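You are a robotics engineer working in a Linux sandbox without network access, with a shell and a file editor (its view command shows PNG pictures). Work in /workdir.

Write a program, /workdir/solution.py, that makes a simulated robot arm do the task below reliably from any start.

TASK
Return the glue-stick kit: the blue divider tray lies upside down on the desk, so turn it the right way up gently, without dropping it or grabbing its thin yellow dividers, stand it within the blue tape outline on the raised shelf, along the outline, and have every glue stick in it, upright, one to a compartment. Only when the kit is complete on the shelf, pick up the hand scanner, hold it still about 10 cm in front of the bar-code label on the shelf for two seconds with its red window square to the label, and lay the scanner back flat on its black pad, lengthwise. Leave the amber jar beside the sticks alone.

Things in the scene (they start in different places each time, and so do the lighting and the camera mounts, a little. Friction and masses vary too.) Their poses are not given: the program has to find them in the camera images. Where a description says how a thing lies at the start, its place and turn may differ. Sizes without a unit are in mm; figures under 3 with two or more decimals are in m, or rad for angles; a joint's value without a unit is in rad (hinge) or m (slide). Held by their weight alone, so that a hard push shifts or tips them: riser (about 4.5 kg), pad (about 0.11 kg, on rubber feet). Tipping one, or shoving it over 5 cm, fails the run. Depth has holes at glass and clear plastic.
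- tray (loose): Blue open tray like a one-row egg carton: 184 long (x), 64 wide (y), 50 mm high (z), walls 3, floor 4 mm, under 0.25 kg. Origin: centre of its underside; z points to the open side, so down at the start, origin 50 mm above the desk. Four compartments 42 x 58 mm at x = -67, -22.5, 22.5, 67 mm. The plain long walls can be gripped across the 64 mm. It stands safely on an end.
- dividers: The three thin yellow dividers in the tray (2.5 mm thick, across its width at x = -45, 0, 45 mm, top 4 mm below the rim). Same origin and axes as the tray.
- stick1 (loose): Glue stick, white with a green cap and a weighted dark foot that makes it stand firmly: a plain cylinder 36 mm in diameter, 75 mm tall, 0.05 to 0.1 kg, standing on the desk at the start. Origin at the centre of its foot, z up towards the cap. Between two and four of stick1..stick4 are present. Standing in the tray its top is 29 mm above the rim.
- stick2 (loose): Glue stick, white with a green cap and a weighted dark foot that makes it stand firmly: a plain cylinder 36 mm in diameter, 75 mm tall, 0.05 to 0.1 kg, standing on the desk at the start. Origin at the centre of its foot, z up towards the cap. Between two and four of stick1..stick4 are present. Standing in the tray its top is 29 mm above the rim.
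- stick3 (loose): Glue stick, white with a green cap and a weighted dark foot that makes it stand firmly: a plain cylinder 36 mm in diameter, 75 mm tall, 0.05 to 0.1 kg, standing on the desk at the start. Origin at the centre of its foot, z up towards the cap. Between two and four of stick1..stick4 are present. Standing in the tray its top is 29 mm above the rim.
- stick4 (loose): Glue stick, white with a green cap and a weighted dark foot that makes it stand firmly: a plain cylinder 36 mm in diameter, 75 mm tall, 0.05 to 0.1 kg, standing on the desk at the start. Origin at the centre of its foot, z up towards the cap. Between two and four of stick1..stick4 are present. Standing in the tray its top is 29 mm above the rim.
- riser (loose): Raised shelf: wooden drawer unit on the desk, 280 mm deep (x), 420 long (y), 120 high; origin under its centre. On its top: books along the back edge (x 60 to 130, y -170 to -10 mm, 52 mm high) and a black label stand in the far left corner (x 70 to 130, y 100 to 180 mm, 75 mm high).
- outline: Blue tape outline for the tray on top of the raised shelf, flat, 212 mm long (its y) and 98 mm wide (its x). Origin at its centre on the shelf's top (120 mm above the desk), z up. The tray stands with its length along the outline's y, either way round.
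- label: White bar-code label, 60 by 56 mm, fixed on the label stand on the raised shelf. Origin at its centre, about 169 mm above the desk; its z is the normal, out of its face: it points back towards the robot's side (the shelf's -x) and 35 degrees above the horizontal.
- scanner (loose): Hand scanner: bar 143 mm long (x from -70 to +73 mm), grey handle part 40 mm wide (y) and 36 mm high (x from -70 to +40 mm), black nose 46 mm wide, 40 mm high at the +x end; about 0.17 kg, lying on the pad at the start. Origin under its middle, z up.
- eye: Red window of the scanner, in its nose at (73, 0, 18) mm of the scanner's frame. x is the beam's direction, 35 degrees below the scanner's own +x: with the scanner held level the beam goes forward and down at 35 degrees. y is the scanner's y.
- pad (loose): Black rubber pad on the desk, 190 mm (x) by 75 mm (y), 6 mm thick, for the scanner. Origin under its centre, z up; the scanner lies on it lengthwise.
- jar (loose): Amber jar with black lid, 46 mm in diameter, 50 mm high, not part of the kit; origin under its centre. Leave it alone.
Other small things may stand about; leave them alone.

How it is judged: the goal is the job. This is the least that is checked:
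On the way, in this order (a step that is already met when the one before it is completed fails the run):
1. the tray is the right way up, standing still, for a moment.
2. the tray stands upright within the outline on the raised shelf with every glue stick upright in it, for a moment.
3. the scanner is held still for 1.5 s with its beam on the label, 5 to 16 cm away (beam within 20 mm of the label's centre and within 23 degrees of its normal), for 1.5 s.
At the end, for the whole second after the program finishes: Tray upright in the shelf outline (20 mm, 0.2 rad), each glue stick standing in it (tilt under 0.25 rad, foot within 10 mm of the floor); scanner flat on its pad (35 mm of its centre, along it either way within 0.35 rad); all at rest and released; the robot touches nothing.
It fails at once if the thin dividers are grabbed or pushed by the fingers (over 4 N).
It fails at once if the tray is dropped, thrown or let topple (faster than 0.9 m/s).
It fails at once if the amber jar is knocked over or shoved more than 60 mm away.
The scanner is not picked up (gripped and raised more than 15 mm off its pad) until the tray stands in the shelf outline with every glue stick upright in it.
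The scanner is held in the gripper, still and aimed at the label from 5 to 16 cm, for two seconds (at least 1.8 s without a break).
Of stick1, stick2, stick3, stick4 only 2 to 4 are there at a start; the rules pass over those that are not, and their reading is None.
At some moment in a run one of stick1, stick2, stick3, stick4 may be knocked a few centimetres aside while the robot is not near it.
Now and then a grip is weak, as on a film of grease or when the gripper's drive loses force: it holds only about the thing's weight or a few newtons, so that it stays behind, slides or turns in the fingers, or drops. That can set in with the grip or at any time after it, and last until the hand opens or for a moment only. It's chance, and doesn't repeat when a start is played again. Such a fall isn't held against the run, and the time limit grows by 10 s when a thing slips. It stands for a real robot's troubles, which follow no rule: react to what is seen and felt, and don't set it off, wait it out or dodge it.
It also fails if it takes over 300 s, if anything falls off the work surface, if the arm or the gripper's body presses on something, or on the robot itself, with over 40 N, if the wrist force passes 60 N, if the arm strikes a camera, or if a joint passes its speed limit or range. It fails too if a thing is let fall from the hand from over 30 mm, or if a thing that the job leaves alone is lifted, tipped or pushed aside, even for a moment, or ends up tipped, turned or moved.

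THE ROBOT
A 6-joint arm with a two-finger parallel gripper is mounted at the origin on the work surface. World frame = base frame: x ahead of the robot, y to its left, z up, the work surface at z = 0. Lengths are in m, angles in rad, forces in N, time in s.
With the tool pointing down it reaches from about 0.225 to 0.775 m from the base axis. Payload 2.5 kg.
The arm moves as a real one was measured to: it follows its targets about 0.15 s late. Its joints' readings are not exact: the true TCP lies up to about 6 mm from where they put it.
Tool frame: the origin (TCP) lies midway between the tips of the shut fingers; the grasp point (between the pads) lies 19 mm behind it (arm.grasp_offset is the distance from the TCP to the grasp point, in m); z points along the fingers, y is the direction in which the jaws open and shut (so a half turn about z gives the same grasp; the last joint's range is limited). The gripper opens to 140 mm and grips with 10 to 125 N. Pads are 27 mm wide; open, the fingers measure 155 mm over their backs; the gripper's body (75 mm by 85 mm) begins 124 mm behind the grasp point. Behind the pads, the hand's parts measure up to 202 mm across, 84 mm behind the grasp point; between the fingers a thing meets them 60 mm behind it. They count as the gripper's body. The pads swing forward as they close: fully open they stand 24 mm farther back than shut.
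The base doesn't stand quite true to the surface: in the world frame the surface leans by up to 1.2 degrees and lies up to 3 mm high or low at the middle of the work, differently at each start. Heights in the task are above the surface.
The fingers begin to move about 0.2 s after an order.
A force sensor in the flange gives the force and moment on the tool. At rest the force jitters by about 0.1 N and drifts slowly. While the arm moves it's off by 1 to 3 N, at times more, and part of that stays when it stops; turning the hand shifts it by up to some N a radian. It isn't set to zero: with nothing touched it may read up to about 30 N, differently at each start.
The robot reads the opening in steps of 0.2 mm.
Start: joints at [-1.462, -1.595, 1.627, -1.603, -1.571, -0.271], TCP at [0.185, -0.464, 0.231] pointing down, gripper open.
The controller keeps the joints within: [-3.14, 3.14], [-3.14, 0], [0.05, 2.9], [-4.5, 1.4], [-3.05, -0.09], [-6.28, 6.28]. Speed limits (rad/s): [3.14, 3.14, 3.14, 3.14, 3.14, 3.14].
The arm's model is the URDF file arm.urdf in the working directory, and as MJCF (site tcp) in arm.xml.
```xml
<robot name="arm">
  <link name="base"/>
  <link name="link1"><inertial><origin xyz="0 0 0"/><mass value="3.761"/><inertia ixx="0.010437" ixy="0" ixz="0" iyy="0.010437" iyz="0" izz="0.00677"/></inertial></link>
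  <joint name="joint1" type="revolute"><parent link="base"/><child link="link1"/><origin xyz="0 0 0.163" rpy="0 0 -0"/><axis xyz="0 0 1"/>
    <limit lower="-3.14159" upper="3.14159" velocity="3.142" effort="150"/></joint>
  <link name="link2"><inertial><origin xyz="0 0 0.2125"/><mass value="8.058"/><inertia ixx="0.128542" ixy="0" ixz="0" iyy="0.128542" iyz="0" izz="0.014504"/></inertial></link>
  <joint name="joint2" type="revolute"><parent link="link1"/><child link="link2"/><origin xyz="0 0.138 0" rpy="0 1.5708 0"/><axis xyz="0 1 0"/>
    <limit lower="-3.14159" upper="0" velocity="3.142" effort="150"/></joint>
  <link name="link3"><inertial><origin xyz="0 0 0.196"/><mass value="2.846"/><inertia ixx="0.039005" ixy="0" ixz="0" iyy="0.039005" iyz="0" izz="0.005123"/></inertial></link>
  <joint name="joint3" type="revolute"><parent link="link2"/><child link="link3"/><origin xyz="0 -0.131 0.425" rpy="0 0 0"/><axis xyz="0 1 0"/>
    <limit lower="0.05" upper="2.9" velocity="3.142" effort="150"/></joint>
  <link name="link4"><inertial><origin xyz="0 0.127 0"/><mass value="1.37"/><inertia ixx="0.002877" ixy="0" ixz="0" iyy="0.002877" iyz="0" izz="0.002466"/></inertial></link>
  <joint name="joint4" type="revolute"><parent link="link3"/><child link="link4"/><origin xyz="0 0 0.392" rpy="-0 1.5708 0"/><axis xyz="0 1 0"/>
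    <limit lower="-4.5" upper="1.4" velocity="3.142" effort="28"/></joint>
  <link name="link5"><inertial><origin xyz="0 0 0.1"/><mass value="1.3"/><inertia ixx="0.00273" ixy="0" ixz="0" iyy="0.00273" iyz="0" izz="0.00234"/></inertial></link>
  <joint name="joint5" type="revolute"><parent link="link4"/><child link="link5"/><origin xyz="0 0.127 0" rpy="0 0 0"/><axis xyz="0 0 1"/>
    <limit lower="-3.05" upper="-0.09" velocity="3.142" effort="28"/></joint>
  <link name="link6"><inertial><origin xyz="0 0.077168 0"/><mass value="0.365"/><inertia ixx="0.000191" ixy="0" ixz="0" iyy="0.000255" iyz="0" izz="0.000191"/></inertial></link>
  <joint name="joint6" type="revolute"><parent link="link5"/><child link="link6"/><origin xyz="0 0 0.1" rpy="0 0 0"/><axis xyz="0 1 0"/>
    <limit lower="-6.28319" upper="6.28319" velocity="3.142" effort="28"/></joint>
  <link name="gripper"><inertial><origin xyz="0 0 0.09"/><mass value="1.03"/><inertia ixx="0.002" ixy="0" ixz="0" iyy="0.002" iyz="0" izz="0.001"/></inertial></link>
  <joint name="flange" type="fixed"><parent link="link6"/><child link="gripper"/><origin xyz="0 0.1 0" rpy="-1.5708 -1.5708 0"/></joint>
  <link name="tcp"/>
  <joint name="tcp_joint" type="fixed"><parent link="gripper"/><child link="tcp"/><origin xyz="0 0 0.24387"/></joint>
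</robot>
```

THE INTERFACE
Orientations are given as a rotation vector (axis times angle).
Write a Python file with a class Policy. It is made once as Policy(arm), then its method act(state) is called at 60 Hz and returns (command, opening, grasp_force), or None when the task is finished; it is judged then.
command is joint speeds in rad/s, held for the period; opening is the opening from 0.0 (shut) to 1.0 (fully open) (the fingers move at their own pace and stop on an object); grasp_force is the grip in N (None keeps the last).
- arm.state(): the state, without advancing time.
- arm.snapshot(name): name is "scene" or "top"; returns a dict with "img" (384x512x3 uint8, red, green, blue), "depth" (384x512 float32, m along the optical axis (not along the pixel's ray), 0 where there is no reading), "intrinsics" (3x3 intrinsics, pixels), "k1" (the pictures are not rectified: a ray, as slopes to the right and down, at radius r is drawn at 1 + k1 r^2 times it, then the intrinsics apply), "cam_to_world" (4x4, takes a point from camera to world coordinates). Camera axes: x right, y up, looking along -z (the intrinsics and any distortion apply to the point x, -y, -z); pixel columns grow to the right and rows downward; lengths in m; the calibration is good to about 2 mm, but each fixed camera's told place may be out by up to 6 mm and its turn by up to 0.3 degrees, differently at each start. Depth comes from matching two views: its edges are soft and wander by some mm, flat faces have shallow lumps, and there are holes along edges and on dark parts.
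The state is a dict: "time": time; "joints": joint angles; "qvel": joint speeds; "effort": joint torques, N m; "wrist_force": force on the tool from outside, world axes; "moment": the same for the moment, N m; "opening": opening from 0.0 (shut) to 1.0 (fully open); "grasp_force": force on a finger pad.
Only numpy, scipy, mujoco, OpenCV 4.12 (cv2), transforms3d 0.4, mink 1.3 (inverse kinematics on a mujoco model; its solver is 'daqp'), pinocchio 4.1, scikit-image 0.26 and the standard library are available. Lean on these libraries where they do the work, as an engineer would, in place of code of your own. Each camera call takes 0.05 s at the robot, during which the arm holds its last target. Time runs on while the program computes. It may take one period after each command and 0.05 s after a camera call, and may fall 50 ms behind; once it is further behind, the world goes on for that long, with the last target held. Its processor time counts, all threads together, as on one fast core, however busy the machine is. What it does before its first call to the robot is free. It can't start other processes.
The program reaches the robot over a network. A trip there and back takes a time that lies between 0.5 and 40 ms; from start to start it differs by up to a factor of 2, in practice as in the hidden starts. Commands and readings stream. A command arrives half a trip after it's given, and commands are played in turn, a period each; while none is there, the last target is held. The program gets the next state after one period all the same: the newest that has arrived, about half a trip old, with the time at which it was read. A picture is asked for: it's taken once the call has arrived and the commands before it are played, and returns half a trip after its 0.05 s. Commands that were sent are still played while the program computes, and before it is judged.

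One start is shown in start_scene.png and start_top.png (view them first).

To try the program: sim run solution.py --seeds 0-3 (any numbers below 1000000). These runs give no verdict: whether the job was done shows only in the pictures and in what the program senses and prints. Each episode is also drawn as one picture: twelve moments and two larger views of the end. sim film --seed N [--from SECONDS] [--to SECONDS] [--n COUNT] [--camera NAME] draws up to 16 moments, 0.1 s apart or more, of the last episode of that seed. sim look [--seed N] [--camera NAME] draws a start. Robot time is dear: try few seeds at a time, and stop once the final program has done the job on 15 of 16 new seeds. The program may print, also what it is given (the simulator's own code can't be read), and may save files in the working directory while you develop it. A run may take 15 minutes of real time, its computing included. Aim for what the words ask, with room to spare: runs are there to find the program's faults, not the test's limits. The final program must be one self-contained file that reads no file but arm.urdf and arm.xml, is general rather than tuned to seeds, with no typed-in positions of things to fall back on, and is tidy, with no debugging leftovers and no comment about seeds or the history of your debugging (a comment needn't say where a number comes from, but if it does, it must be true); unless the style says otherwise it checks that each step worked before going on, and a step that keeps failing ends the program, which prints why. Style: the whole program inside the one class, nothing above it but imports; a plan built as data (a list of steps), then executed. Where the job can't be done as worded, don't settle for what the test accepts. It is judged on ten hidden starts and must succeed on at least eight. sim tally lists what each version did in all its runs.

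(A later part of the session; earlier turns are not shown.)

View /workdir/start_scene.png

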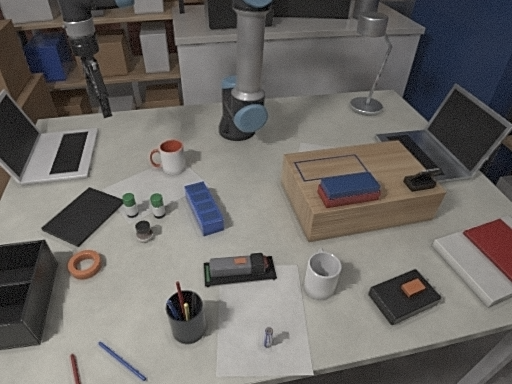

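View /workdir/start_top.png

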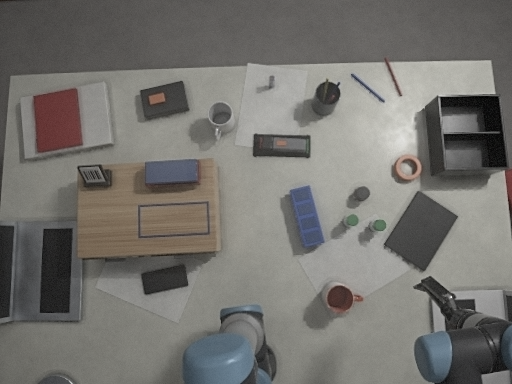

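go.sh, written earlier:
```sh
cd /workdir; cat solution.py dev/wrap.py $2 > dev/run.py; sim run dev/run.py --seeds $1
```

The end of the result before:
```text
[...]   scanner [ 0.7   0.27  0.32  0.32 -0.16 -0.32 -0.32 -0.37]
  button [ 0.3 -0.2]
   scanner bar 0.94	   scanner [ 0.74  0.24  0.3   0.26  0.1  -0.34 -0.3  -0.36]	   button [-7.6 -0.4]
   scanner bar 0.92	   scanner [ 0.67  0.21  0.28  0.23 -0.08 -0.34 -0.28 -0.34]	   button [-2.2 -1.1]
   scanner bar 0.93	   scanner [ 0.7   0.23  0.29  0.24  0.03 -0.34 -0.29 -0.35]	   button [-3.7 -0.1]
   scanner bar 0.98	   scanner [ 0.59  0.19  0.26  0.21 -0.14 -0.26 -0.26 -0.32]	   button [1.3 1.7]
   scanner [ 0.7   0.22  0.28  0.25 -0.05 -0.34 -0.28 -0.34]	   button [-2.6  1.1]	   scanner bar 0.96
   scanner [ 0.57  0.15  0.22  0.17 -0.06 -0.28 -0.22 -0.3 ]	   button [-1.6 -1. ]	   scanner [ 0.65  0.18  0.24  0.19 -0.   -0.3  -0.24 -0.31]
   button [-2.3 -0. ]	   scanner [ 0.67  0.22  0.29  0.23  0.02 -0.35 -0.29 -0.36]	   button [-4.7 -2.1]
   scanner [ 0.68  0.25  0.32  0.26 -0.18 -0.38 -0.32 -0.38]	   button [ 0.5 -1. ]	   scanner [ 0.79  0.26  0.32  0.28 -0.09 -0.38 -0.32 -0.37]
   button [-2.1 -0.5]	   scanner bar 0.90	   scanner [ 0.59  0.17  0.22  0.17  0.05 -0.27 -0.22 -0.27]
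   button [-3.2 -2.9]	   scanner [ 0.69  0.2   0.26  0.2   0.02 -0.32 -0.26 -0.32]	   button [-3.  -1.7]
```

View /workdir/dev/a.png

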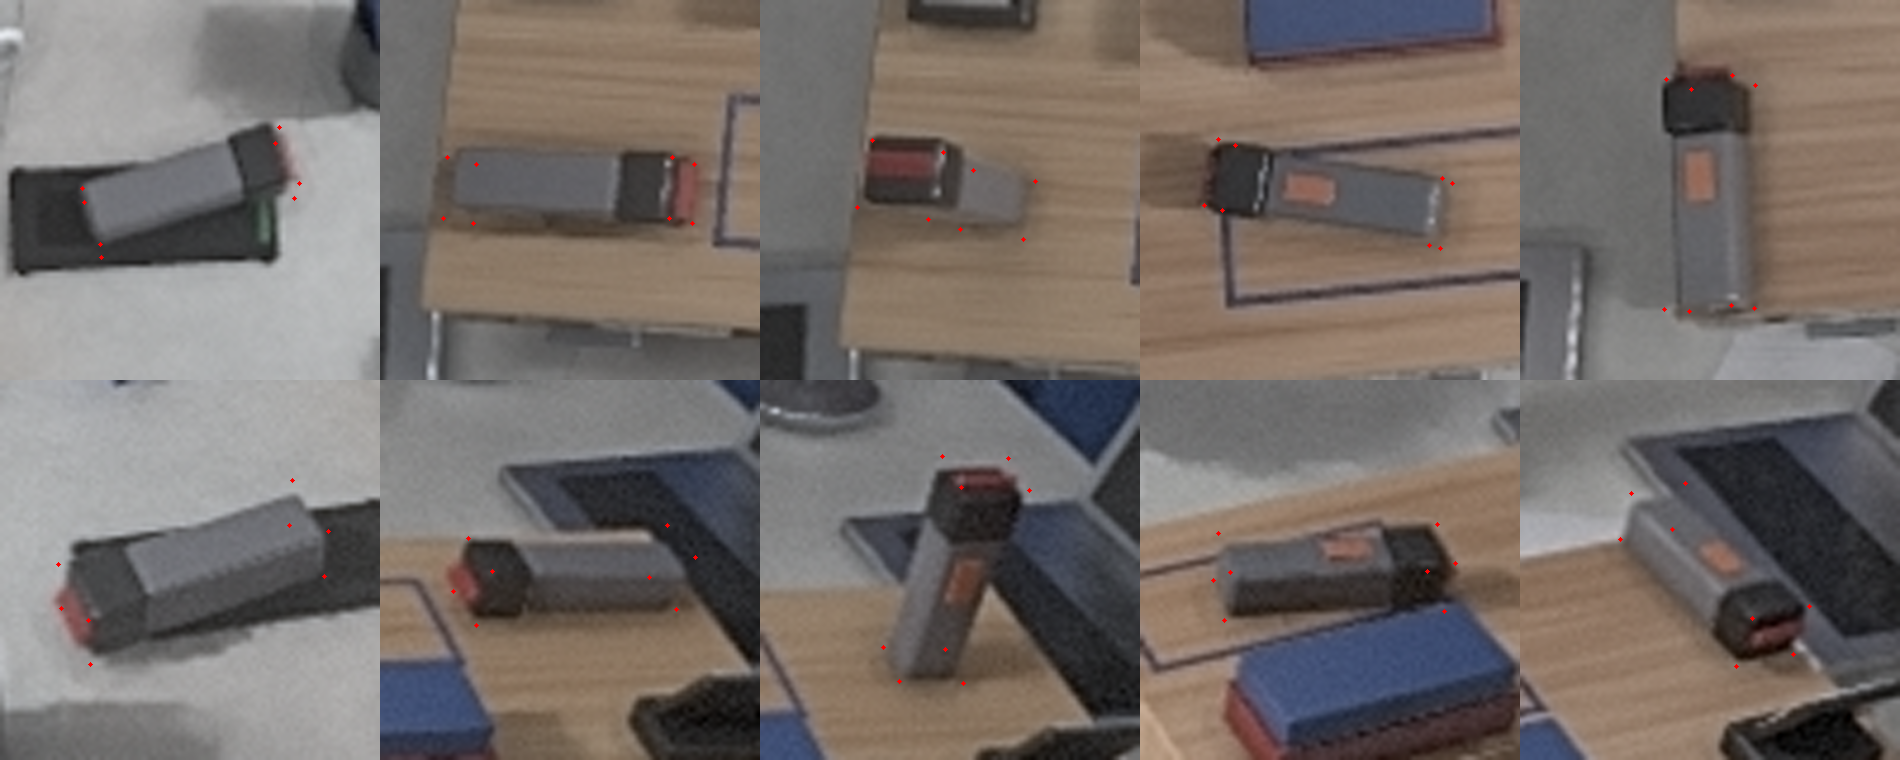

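```bash
cd /workdir; rm data/r_5125* data/r_2755* ; time sh dev/go.sh 20-23 > dev/log; grep -v -e ' open ' -e lifted -e ' rest ' -e '   scanner' -e moved -e button -e 'release' -e '   tray.*vs.*0.038)\]' dev/log | cut -c1-170
```

```text
seed 20: ran (137.15 s, 2.02 s of it while the program computed)
  peaks (forces smoothed over 0.04 s; joint_speed as a share of its limit): {'wrist_N': 8.06, 'joint_speed': 0.63}
  printed:
    id 897891755
    [  0.0 s] feel the shelf's height
    [  8.9 s] carry the tray to the shelf
    [  8.9 s]   grasp tray room 24 gap 98 pick [ 0.463 -0.078  0.004 -2.7   -0.   ] place [ 0.458  0.269  0.124 -1.563 -0.   ]
    [ 14.6 s]   !! grip force low 20.9 gap 63.5
    [ 14.9 s]   in hand 571 [-0.2 -1.4  4.1  0.7] [1.5 0.7 1.3]
    [ 17.1 s]   in hand 770 [-0.4  4.3 -1.8  2.6] [ 0.  -0.2 -4.3]
    [ 21.6 s]   learn -3.0 +- 6.3
    [ 21.6 s]   learn 0.2 +- 4.7
    [ 21.6 s] turn the tray upright
    [ 21.6 s]   grasp tray room 24 gap 98 pick [ 0.455  0.308  0.135 -1.561 -0.785] place [0.458 0.259 0.249 1.579 0.785]
    [ 27.9 s]   in hand 1741 [ 3.2  2.1 -0.2  0.3] [ 0.  -3.8  0.6]
    [ 31.5 s]   in hand 903 [ 1.4 -0.4 -1.6  1.2] [-0.   0.2 -0.9]
    [ 37.9 s] turn the tray upright
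    [ 37.9 s]   grasp tray room 24 gap 98 pick [ 0.456  0.277  0.249  1.5   -0.785] place [0.458 0.306 0.135 1.579 0.785]
    [ 45.5 s] setback: the fingers got no firm hold of the tray
    [ 47.7 s] turn the tray upright
    [ 47.7 s]   grasp tray room 24 gap 98 pick [ 0.455  0.278  0.249  1.51  -0.785] place [0.458 0.306 0.135 1.579 0.785]
    [ 53.6 s]   in hand 583 [ 1.2 -0.5 -0.7  2.4] [0.  0.1 1.3]
    [ 57.1 s]   in hand 1588 [-3.1 -1.7  1.   0.9] [ 0.  -1.2  2.7]
    [ 63.9 s]   dividers 1.2
    [ 63.9 s] stand the tray in the outline
    [ 63.9 s]   grasp tray room 24 gap 98 pick [ 0.457  0.268  0.124  1.592 -0.   ] place [ 0.474  0.206  0.124 -1.553 -0.   ]
    [ 69.6 s]   in hand 601 [0.7 3.8 3.8 0.4] [ 0.  -0.7 -3.8]
    [ 73.7 s]   in hand 819 [-1.7  0.2  0.6 -2.1] [-0.   2.  -0.2]
    [ 78.8 s]   dividers 1.4
    [ 78.8 s]   learn -1.6 +- 1.4
    [ 78.8 s]   learn 5.8 +- 6.6
    [ 78.8 s] put stick 1 in the tray
    [ 78.8 s]   grasp stick room 24 gap 70 pick [ 0.554 -0.302  0.053 -2.618 -0.   ] place [ 0.473  0.142  0.177 -1.549 -0.   ]
    [ 91.9 s]   in: 1.0
    [ 94.6 s]   learn 0.4 +- 1.2
    [ 94.6 s]   learn -0.6 +- 1.8
    [ 94.6 s] put stick 2 in the tray
    [ 94.6 s]   grasp stick room 24 gap 70 pick [ 0.412 -0.422  0.053 -2.618 -0.   ] place [ 0.473  0.186  0.177 -1.549 -0.   ]
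    [108.8 s]   in: 1.4
    [111.5 s]   learn 0.4 +- 1.1
    [111.5 s]   learn 1.5 +- 1.7
    [111.5 s]   tray [0.472 0.209 0.145] up [0. 0. 1.] vs exp [-1.6  2.9 -1.2] | sticks [(-69.1, -0.4, 0), (-21.0, -0.5, 1)]
    [111.5 s] scan the label
    [111.5 s]   grasp scanner room 24 gap 76 pick [ 0.67  -0.161  0.013 -1.599 -0.   ] place [ 0.459  0.43   0.215 -3.134 -0.   ]
    [117.6 s]   in hand 663 [ 4.4  3.7 -4.3 -0.2] [-0.2 -5.3 -3.7]
    [121.3 s]   window [-0.21110999  0.21836235]
    [123.8 s]   window [-0.07725098  0.1773178 ]
    [129.9 s]   in hand 651 [ 2.4  2.9 -2.4  1.2] [-0.2 -2.9 -3. ]
    [135.4 s]   tray [0.472 0.209 0.145] up [0. 0. 1.] vs exp [-1.6  2.9 -1.2] | sticks [(-68.7, -0.9, 0), (-21.0, -1.0, 1)]
    [135.4 s] the job is done
seed 21: ran (178.27 s, 2.88 s of it while the program computed)
  peaks (forces smoothed over 0.04 s; joint_speed as a share of its limit): {'wrist_N': 7.88, 'joint_speed': 0.53}
  printed:
    id 897985280
    [  0.0 s] feel the shelf's height
    [  9.9 s] carry the tray to the shelf
    [  9.9 s]   grasp tray room 24 gap 98 pick [ 0.517 -0.159  0.015  0.369  0.785] place [0.477 0.301 0.135 1.62  0.785]
    [ 16.1 s]   in hand 515 [ 0.4 -0.4 -0.8 -4.8] [0.6 0.2 0.5]
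    [ 18.6 s]   in hand 1720 [-6.8  2.2  0.4  2.4] [ 0.3 -6.4  3. ]
    [ 25.1 s] turn the tray upright
    [ 25.1 s]   grasp tray room 24 gap 98 pick [ 0.483  0.226  0.135  1.619 -0.785] place [0.479 0.254 0.249 1.62  0.785]
    [ 32.8 s] setback: the fingers got no firm hold of the tray
    [ 35.3 s] turn the tray upright
    [ 35.3 s]   grasp tray room 24 gap 98 pick [ 0.487  0.227  0.135  1.599 -0.785] place [0.479 0.254 0.249 1.62  0.785]
    [ 41.2 s]   in hand 1393 [ 0.5 -2.9 -1.1  4.7] [ 0.  -1.5  1.7]
    [ 44.3 s]   in hand 812 [-3.8 -4.9 -2.2  3. ] [ 0.  -0.7  5.8]
    [ 51.4 s] turn the tray upright
    [ 51.4 s]   grasp tray room 24 gap 98 pick [ 0.478  0.275  0.249  1.607 -0.785] place [0.477 0.301 0.135 1.62  0.785]
    [ 57.5 s]   in hand 641 [-2.9 -0.3 -2.3  3.5] [ 0.1 -3.8 -1.4]
    [ 61.2 s]   in hand 1287 [-4.9 -3.7 -1.2  2. ] [ 0.  -0.6  6.8]
    [ 67.7 s]   dividers 1.4
    [ 67.7 s] stand the tray in the outline
    [ 67.7 s]   grasp tray room 24 gap 98 pick [ 0.48   0.264  0.124  1.619 -0.   ] place [ 0.497  0.201  0.124 -1.521 -0.   ]
    [ 73.5 s]   in hand 631 [-1.7  4.9 -0.1  3.4] [ 0.1 -1.7 -4.9]
    [ 77.6 s]   in hand 866 [-8.7  2.6  1.1 -3.7] [-0.5  9.1 -2.6]
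    [ 82.6 s]   dividers 1.8
    [ 82.6 s]   learn 2.8 +- 6.2
    [ 82.6 s]   learn 8.5 +- 12.4
    [ 82.6 s] put stick 1 in the tray
    [ 82.6 s]   grasp stick room 24 gap 70 pick [ 0.538 -0.27   0.053 -1.309 -0.   ] place [ 0.503  0.143  0.177 -1.517 -0.   ]
    [ 96.0 s]   in: -1.3
    [ 98.8 s]   learn 1.1 +- 1.5
    [ 98.8 s]   learn 0.4 +- 2.9
    [ 98.8 s] put stick 2 in the tray
    [ 98.8 s]   grasp stick room 24 gap 70 pick [ 0.518 -0.344  0.053 -1.309 -0.   ] place [ 0.501  0.187  0.177 -1.517 -0.   ]
    [110.8 s]   !! grip force low 12.3 gap 35.1
    [112.7 s]   in: 1.5
    [115.5 s]   learn 0.6 +- 1.2
    [115.5 s]   learn 1.8 +- 1.6
    [115.5 s] put stick 3 in the tray
    [115.5 s]   grasp stick room 24 gap 70 pick [ 0.607 -0.31   0.053 -1.309 -0.   ] place [ 0.498  0.232  0.177 -1.517 -0.   ]
    [130.0 s]   in: -1.8
    [132.9 s]   learn 0.5 +- 1.2
    [132.9 s]   learn 1.3 +- 1.4
    [132.9 s] put stick 4 in the tray
    [132.9 s]   grasp stick room 24 gap 70 pick [ 0.459 -0.425  0.053 -1.309 -0.   ] place [ 0.496  0.277  0.177 -1.517 -0.   ]
    [145.2 s]   caught -7.1
    [150.0 s]   in: -2.6
    [152.9 s]   learn -1.3 +- 1.2
    [152.9 s]   learn -2.1 +- 1.5
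    [152.9 s]   tray [0.5   0.21  0.145] up [0. 0. 1.] vs exp [ 2.4  8.6 -2. ] | sticks [(-21.1, -1.0, 1), (22.1, -0.3, 2), (68.4, 1.3, 3), (-67.3, -1.4, 0)]
    [152.9 s] scan the label
    [152.9 s]   grasp scanner room 24 gap 76 pick [ 0.681 -0.151  0.013 -1.633 -0.   ] place [ 0.472  0.425  0.215 -3.092 -0.   ]
    [158.9 s]   in hand 605 [ 3.8  4.1 -3.2  2.3] [-0.3 -4.5 -4.1]
    [162.5 s]   window [-2.83728049 -0.34175307]
    [165.0 s]   window [-2.87797671 -0.37866849]
    [171.1 s]   in hand 604 [ 1.3  4.1 -4.2  2.4] [-0.3 -2.2 -4.2]
    [176.6 s]   tray [0.5   0.21  0.145] up [0. 0. 1.] vs exp [ 2.4  8.6 -2. ] | sticks [(22.2, -0.3, 2), (-21.0, -1.5, 1), (68.3, 1.4, 3), (-67.3, -1.4, 0)]
    [176.6 s] the job is done
seed 22: ran (164.7 s, 2.58 s of it while the program computed)
  peaks (forces smoothed over 0.04 s; joint_speed as a share of its limit): {'wrist_N': 7.94, 'joint_speed': 0.63}
  printed:
    id 897818818
    [  0.0 s] feel the shelf's height
    [  8.9 s] carry the tray to the shelf
    [  8.9 s]   grasp tray room 24 gap 98 pick [ 0.429 -0.07   0.004  0.243 -0.   ] place [ 0.476  0.263  0.124  1.712 -0.   ]
    [ 14.7 s]   in hand 507 [ 4.3 -5.5 -4.7 -5.5] [5.8 1.4 5.4]
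    [ 17.4 s]   in hand 740 [ 9.   0.2  0.2 -3.5] [-1.3  8.9 -0.2]
    [ 22.5 s]   learn 6.2 +- 6.3
    [ 22.5 s]   learn -6.6 +- 6.2
    [ 22.5 s] turn the tray upright
    [ 22.5 s]   grasp tray room 24 gap 98 pick [ 0.473  0.237  0.135  1.706 -0.785] place [0.478 0.253 0.249 1.712 0.785]
    [ 28.5 s]   in hand 1506 [0.1 0.1 1.1 1.2] [ 0.  -0.   0.7]
    [ 31.6 s]   in hand 1027 [-4.1  3.8 -0.7 -0.7] [ 0.8 -6.   0.1]
    [ 37.9 s] turn the tray upright
    [ 37.9 s]   grasp tray room 24 gap 98 pick [ 0.473  0.266  0.249  1.687 -0.785] place [ 0.482  0.226  0.135 -1.429  0.785]
    [ 43.9 s]   in hand 703 [ 0.7 -0.3 -0.5  2. ] [ 0.  -0.   0.8]
    [ 47.5 s]   in hand 1463 [ 1.   3.2 -2.7 -1.4] [-0.1  1.  -1.2]
    [ 54.3 s]   dividers 1.0
    [ 54.3 s] stand the tray in the outline
    [ 54.3 s]   grasp tray room 24 gap 98 pick [ 0.475  0.263  0.124 -1.434 -0.   ] place [ 0.497  0.199  0.124  1.711 -0.   ]
    [ 60.1 s]   in hand 530 [-1.3  2.  -3.7 -2.2] [ 0. -0. -2.]
    [ 64.1 s]   in hand 908 [-3.9  3.9 -1.2  2.6] [ 0.5 -3.4 -3.9]
    [ 69.2 s]   dividers 1.4
    [ 69.2 s]   learn 2.5 +- 1.4
    [ 69.2 s]   learn -0.9 +- 4.8
    [ 69.2 s] put stick 1 in the tray
    [ 69.2 s]   grasp stick room 24 gap 70 pick [ 0.568 -0.236  0.053  3.142 -0.   ] place [ 0.504  0.13   0.177  1.716 -0.   ]
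    [ 82.3 s]   in: -0.2
    [ 85.0 s]   learn -1.0 +- 1.2
    [ 85.0 s]   learn -2.9 +- 2.1
    [ 85.0 s] put stick 2 in the tray
    [ 85.0 s]   grasp stick room 24 gap 70 pick [ 0.618 -0.307  0.053  0.262 -0.   ] place [ 0.498  0.174  0.177  1.716 -0.   ]
    [ 99.3 s]   in: -0.9
    [102.1 s]   learn -1.5 +- 1.1
    [102.1 s]   learn -2.3 +- 1.7
    [102.1 s] put stick 3 in the tray
    [102.1 s]   grasp stick room 24 gap 70 pick [ 0.554 -0.408  0.053  0.262 -0.   ] place [ 0.491  0.218  0.177  1.716 -0.   ]
    [116.7 s]   in: -1.0
    [119.5 s]   learn -1.0 +- 1.1
    [119.5 s]   learn -1.4 +- 1.4
    [119.5 s]   tray [0.495 0.196 0.145] up [0. 0. 1.] vs exp [-2.1 -3.2 -2.1] | sticks [(-20.6, -1.1, 1), (-64.3, -1.0, 0), (0.466, -0.354, 0.038), (24.0, -1.1, 2)]
    [119.5 s] put stick 4 in the tray
    [119.5 s]   grasp stick room 24 gap 70 pick [ 0.466 -0.354  0.053  0.262 -0.   ] place [ 0.485  0.262  0.177  1.716 -0.   ]
    [131.2 s]   caught -4.7
    [136.0 s]   in: -0.3
    [138.9 s]   learn 0.6 +- 1.1
    [138.9 s]   learn 0.2 +- 1.3
    [138.9 s]   tray [0.495 0.196 0.145] up [0. 0. 1.] vs exp [-2.1 -3.2 -2.1] | sticks [(-21.1, -1.5, 1), (-64.3, -1.0, 0), (23.8, -1.3, 2), (70.3, 0.5, 3)]
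    [138.9 s] scan the label
    [138.9 s]   grasp scanner room 24 gap 76 pick [ 0.652 -0.16   0.013  1.638 -0.   ] place [ 0.453  0.421  0.215  0.141 -0.   ]
    [144.8 s]   in hand 548 [12.2  4.6  0.1  0.9] [-0.8 12.2 -4.6]
    [144.8 s]   in hand 560 [10.3  4.4  1.7  1.2] [-0.7  9.9 -4.4]
    [148.7 s]   window [-0.27619931 -0.25379487]
    [151.2 s]   window [-0.33388453 -0.24826916]
    [157.2 s]   in hand 443 [-4.2  0.   0.   0. ] [ 0.2 -4.2 -0. ]
    [162.7 s]   tray [0.495 0.196 0.145] up [0. 0. 1.] vs exp [-2.1 -3.2 -2.1] | sticks [(-20.8, -1.1, 1), (-64.5, -1.6, 0), (70.2, 0.4, 3), (23.9, -0.9, 2)]
    [162.7 s] the job is done
seed 23: ran (145.32 s, 2.75 s of it while the program computed)
  peaks (forces smoothed over 0.04 s; joint_speed as a share of its limit): {'wrist_N': 8.32, 'joint_speed': 0.53}
  printed:
    id 897768918
    [  0.0 s] feel the shelf's height
    [  9.2 s] carry the tray to the shelf
    [  9.2 s]   grasp tray room 24 gap 98 pick [ 0.451 -0.109  0.004  0.214 -0.   ] place [ 0.507  0.245  0.124  1.717 -0.   ]
    [ 15.0 s]   in hand 556 [ 4.2 -1.4 -0.9 -3.6] [4.4 1.  1.4]
    [ 17.4 s]   in hand 854 [ 1.2 -2.5  2.4  0.4] [-0.1  0.3  2.5]
    [ 22.7 s]   learn 3.3 +- 6.3
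    [ 22.7 s]   learn -2.4 +- 6.4
    [ 22.7 s] turn the tray upright
    [ 22.7 s]   grasp tray room 24 gap 98 pick [ 0.507  0.213  0.135  1.694 -0.785] place [0.508 0.235 0.249 1.717 0.785]
    [ 28.6 s]   in hand 1527 [-0.8 -0.7  0.4  0.7] [ 0.1 -1.1  0.1]
    [ 31.6 s]   in hand 836 [-1.1  1.2 -2.1  0.1] [ 0.4 -3.  -0.4]
    [ 38.2 s] turn the tray upright
    [ 38.2 s]   grasp tray room 24 gap 98 pick [ 0.502  0.25   0.249  1.69  -0.785] place [0.502 0.281 0.135 1.717 0.785]
    [ 44.3 s]   in hand 731 [ 0.2  1.4 -1.2  2.2] [-0.   0.4 -0.7]
    [ 48.0 s]   in hand 1825 [-1.4  2.5  1.8 -0.4] [ 0.4 -3.  -1.9]
    [ 54.1 s]   dividers 1.2
    [ 54.1 s] stand the tray in the outline
    [ 54.1 s]   grasp tray room 24 gap 98 pick [ 0.506  0.242  0.124  1.704 -0.   ] place [ 0.524  0.182  0.124 -1.417 -0.   ]
    [ 59.9 s]   in hand 737 [-2.   2.9  0.4  3.1] [ 0.3 -2.1 -2.9]
    [ 63.9 s]   in hand 904 [ 4.7  0.3 -1.  -1.8] [ 0.8 -5.  -0.3]
    [ 68.9 s]   dividers 1.6
    [ 68.9 s]   learn -0.5 +- 1.4
    [ 68.9 s]   learn 1.4 +- 4.8
    [ 68.9 s] put stick 1 in the tray
    [ 68.9 s]   grasp stick room 24 gap 70 pick [ 0.635 -0.332  0.053 -2.618 -0.   ] place [ 0.535  0.116  0.177 -1.404 -0.   ]
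    [ 82.7 s]   in: -1.3
    [ 85.4 s]   learn 2.5 +- 1.2
    [ 85.4 s]   learn 2.1 +- 2.1
    [ 85.4 s] put stick 2 in the tray
    [ 85.4 s]   grasp stick room 24 gap 70 pick [ 0.595 -0.393  0.053 -2.88  -0.   ] place [ 0.527  0.16   0.177 -1.404 -0.   ]
    [ 99.8 s]   in: -1.6
    [102.7 s]   learn 1.8 +- 1.1
    [102.7 s]   learn 2.0 +- 1.5
    [102.7 s] put stick 3 in the tray
    [102.7 s]   grasp stick room 24 gap 70 pick [ 0.449 -0.471  0.053 -2.88  -0.   ] place [ 0.52   0.204  0.177 -1.404 -0.   ]
    [117.5 s]   in: -1.8
    [120.3 s]   learn 0.9 +- 1.1
    [120.3 s]   learn 0.5 +- 1.5
    [120.3 s]   tray [0.523 0.182 0.145] up [0. 0. 1.] vs exp [-0.6  0.5 -2.2] | sticks [(-22.2, -1.5, 1), (23.1, -0.9, 2), (-66.6, -2.3, 0)]
    [120.3 s] scan the label
    [120.3 s]   grasp scanner room 24 gap 76 pick [ 0.709 -0.1    0.013 -1.488 -0.   ] place [ 0.479  0.401  0.215 -2.995 -0.   ]
    [126.4 s]   in hand 679 [-4.   2.3 -3.9  0.1] [-0.3  3.2 -2.4]
    [129.6 s]   window [-1.54759192 -0.4952662 ]
    [132.1 s]   window [-1.53340633 -0.55845618]
    [138.2 s]   in hand 616 [-2.8  3.2 -2.5 -2.2] [-0.1  2.2 -3.2]
    [143.4 s]   tray [0.523 0.182 0.145] up [0. 0. 1.] vs exp [-0.6  0.5 -2.2] | sticks [(-21.8, -1.6, 1), (23.3, -1.0, 2), (-66.7, -2.3, 0)]
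    [143.4 s] the job is done
seed 20 drawn, picture: /workdir/pics/film_32_20.png
seed 21 drawn, picture: /workdir/pics/film_32_21.png
seed 22 drawn, picture: /workdir/pics/film_32_22.png
seed 23 drawn, picture: /workdir/pics/film_32_23.png
4 run

real	5m13.288s
user	0m0.042s
sys	0m0.012s
```

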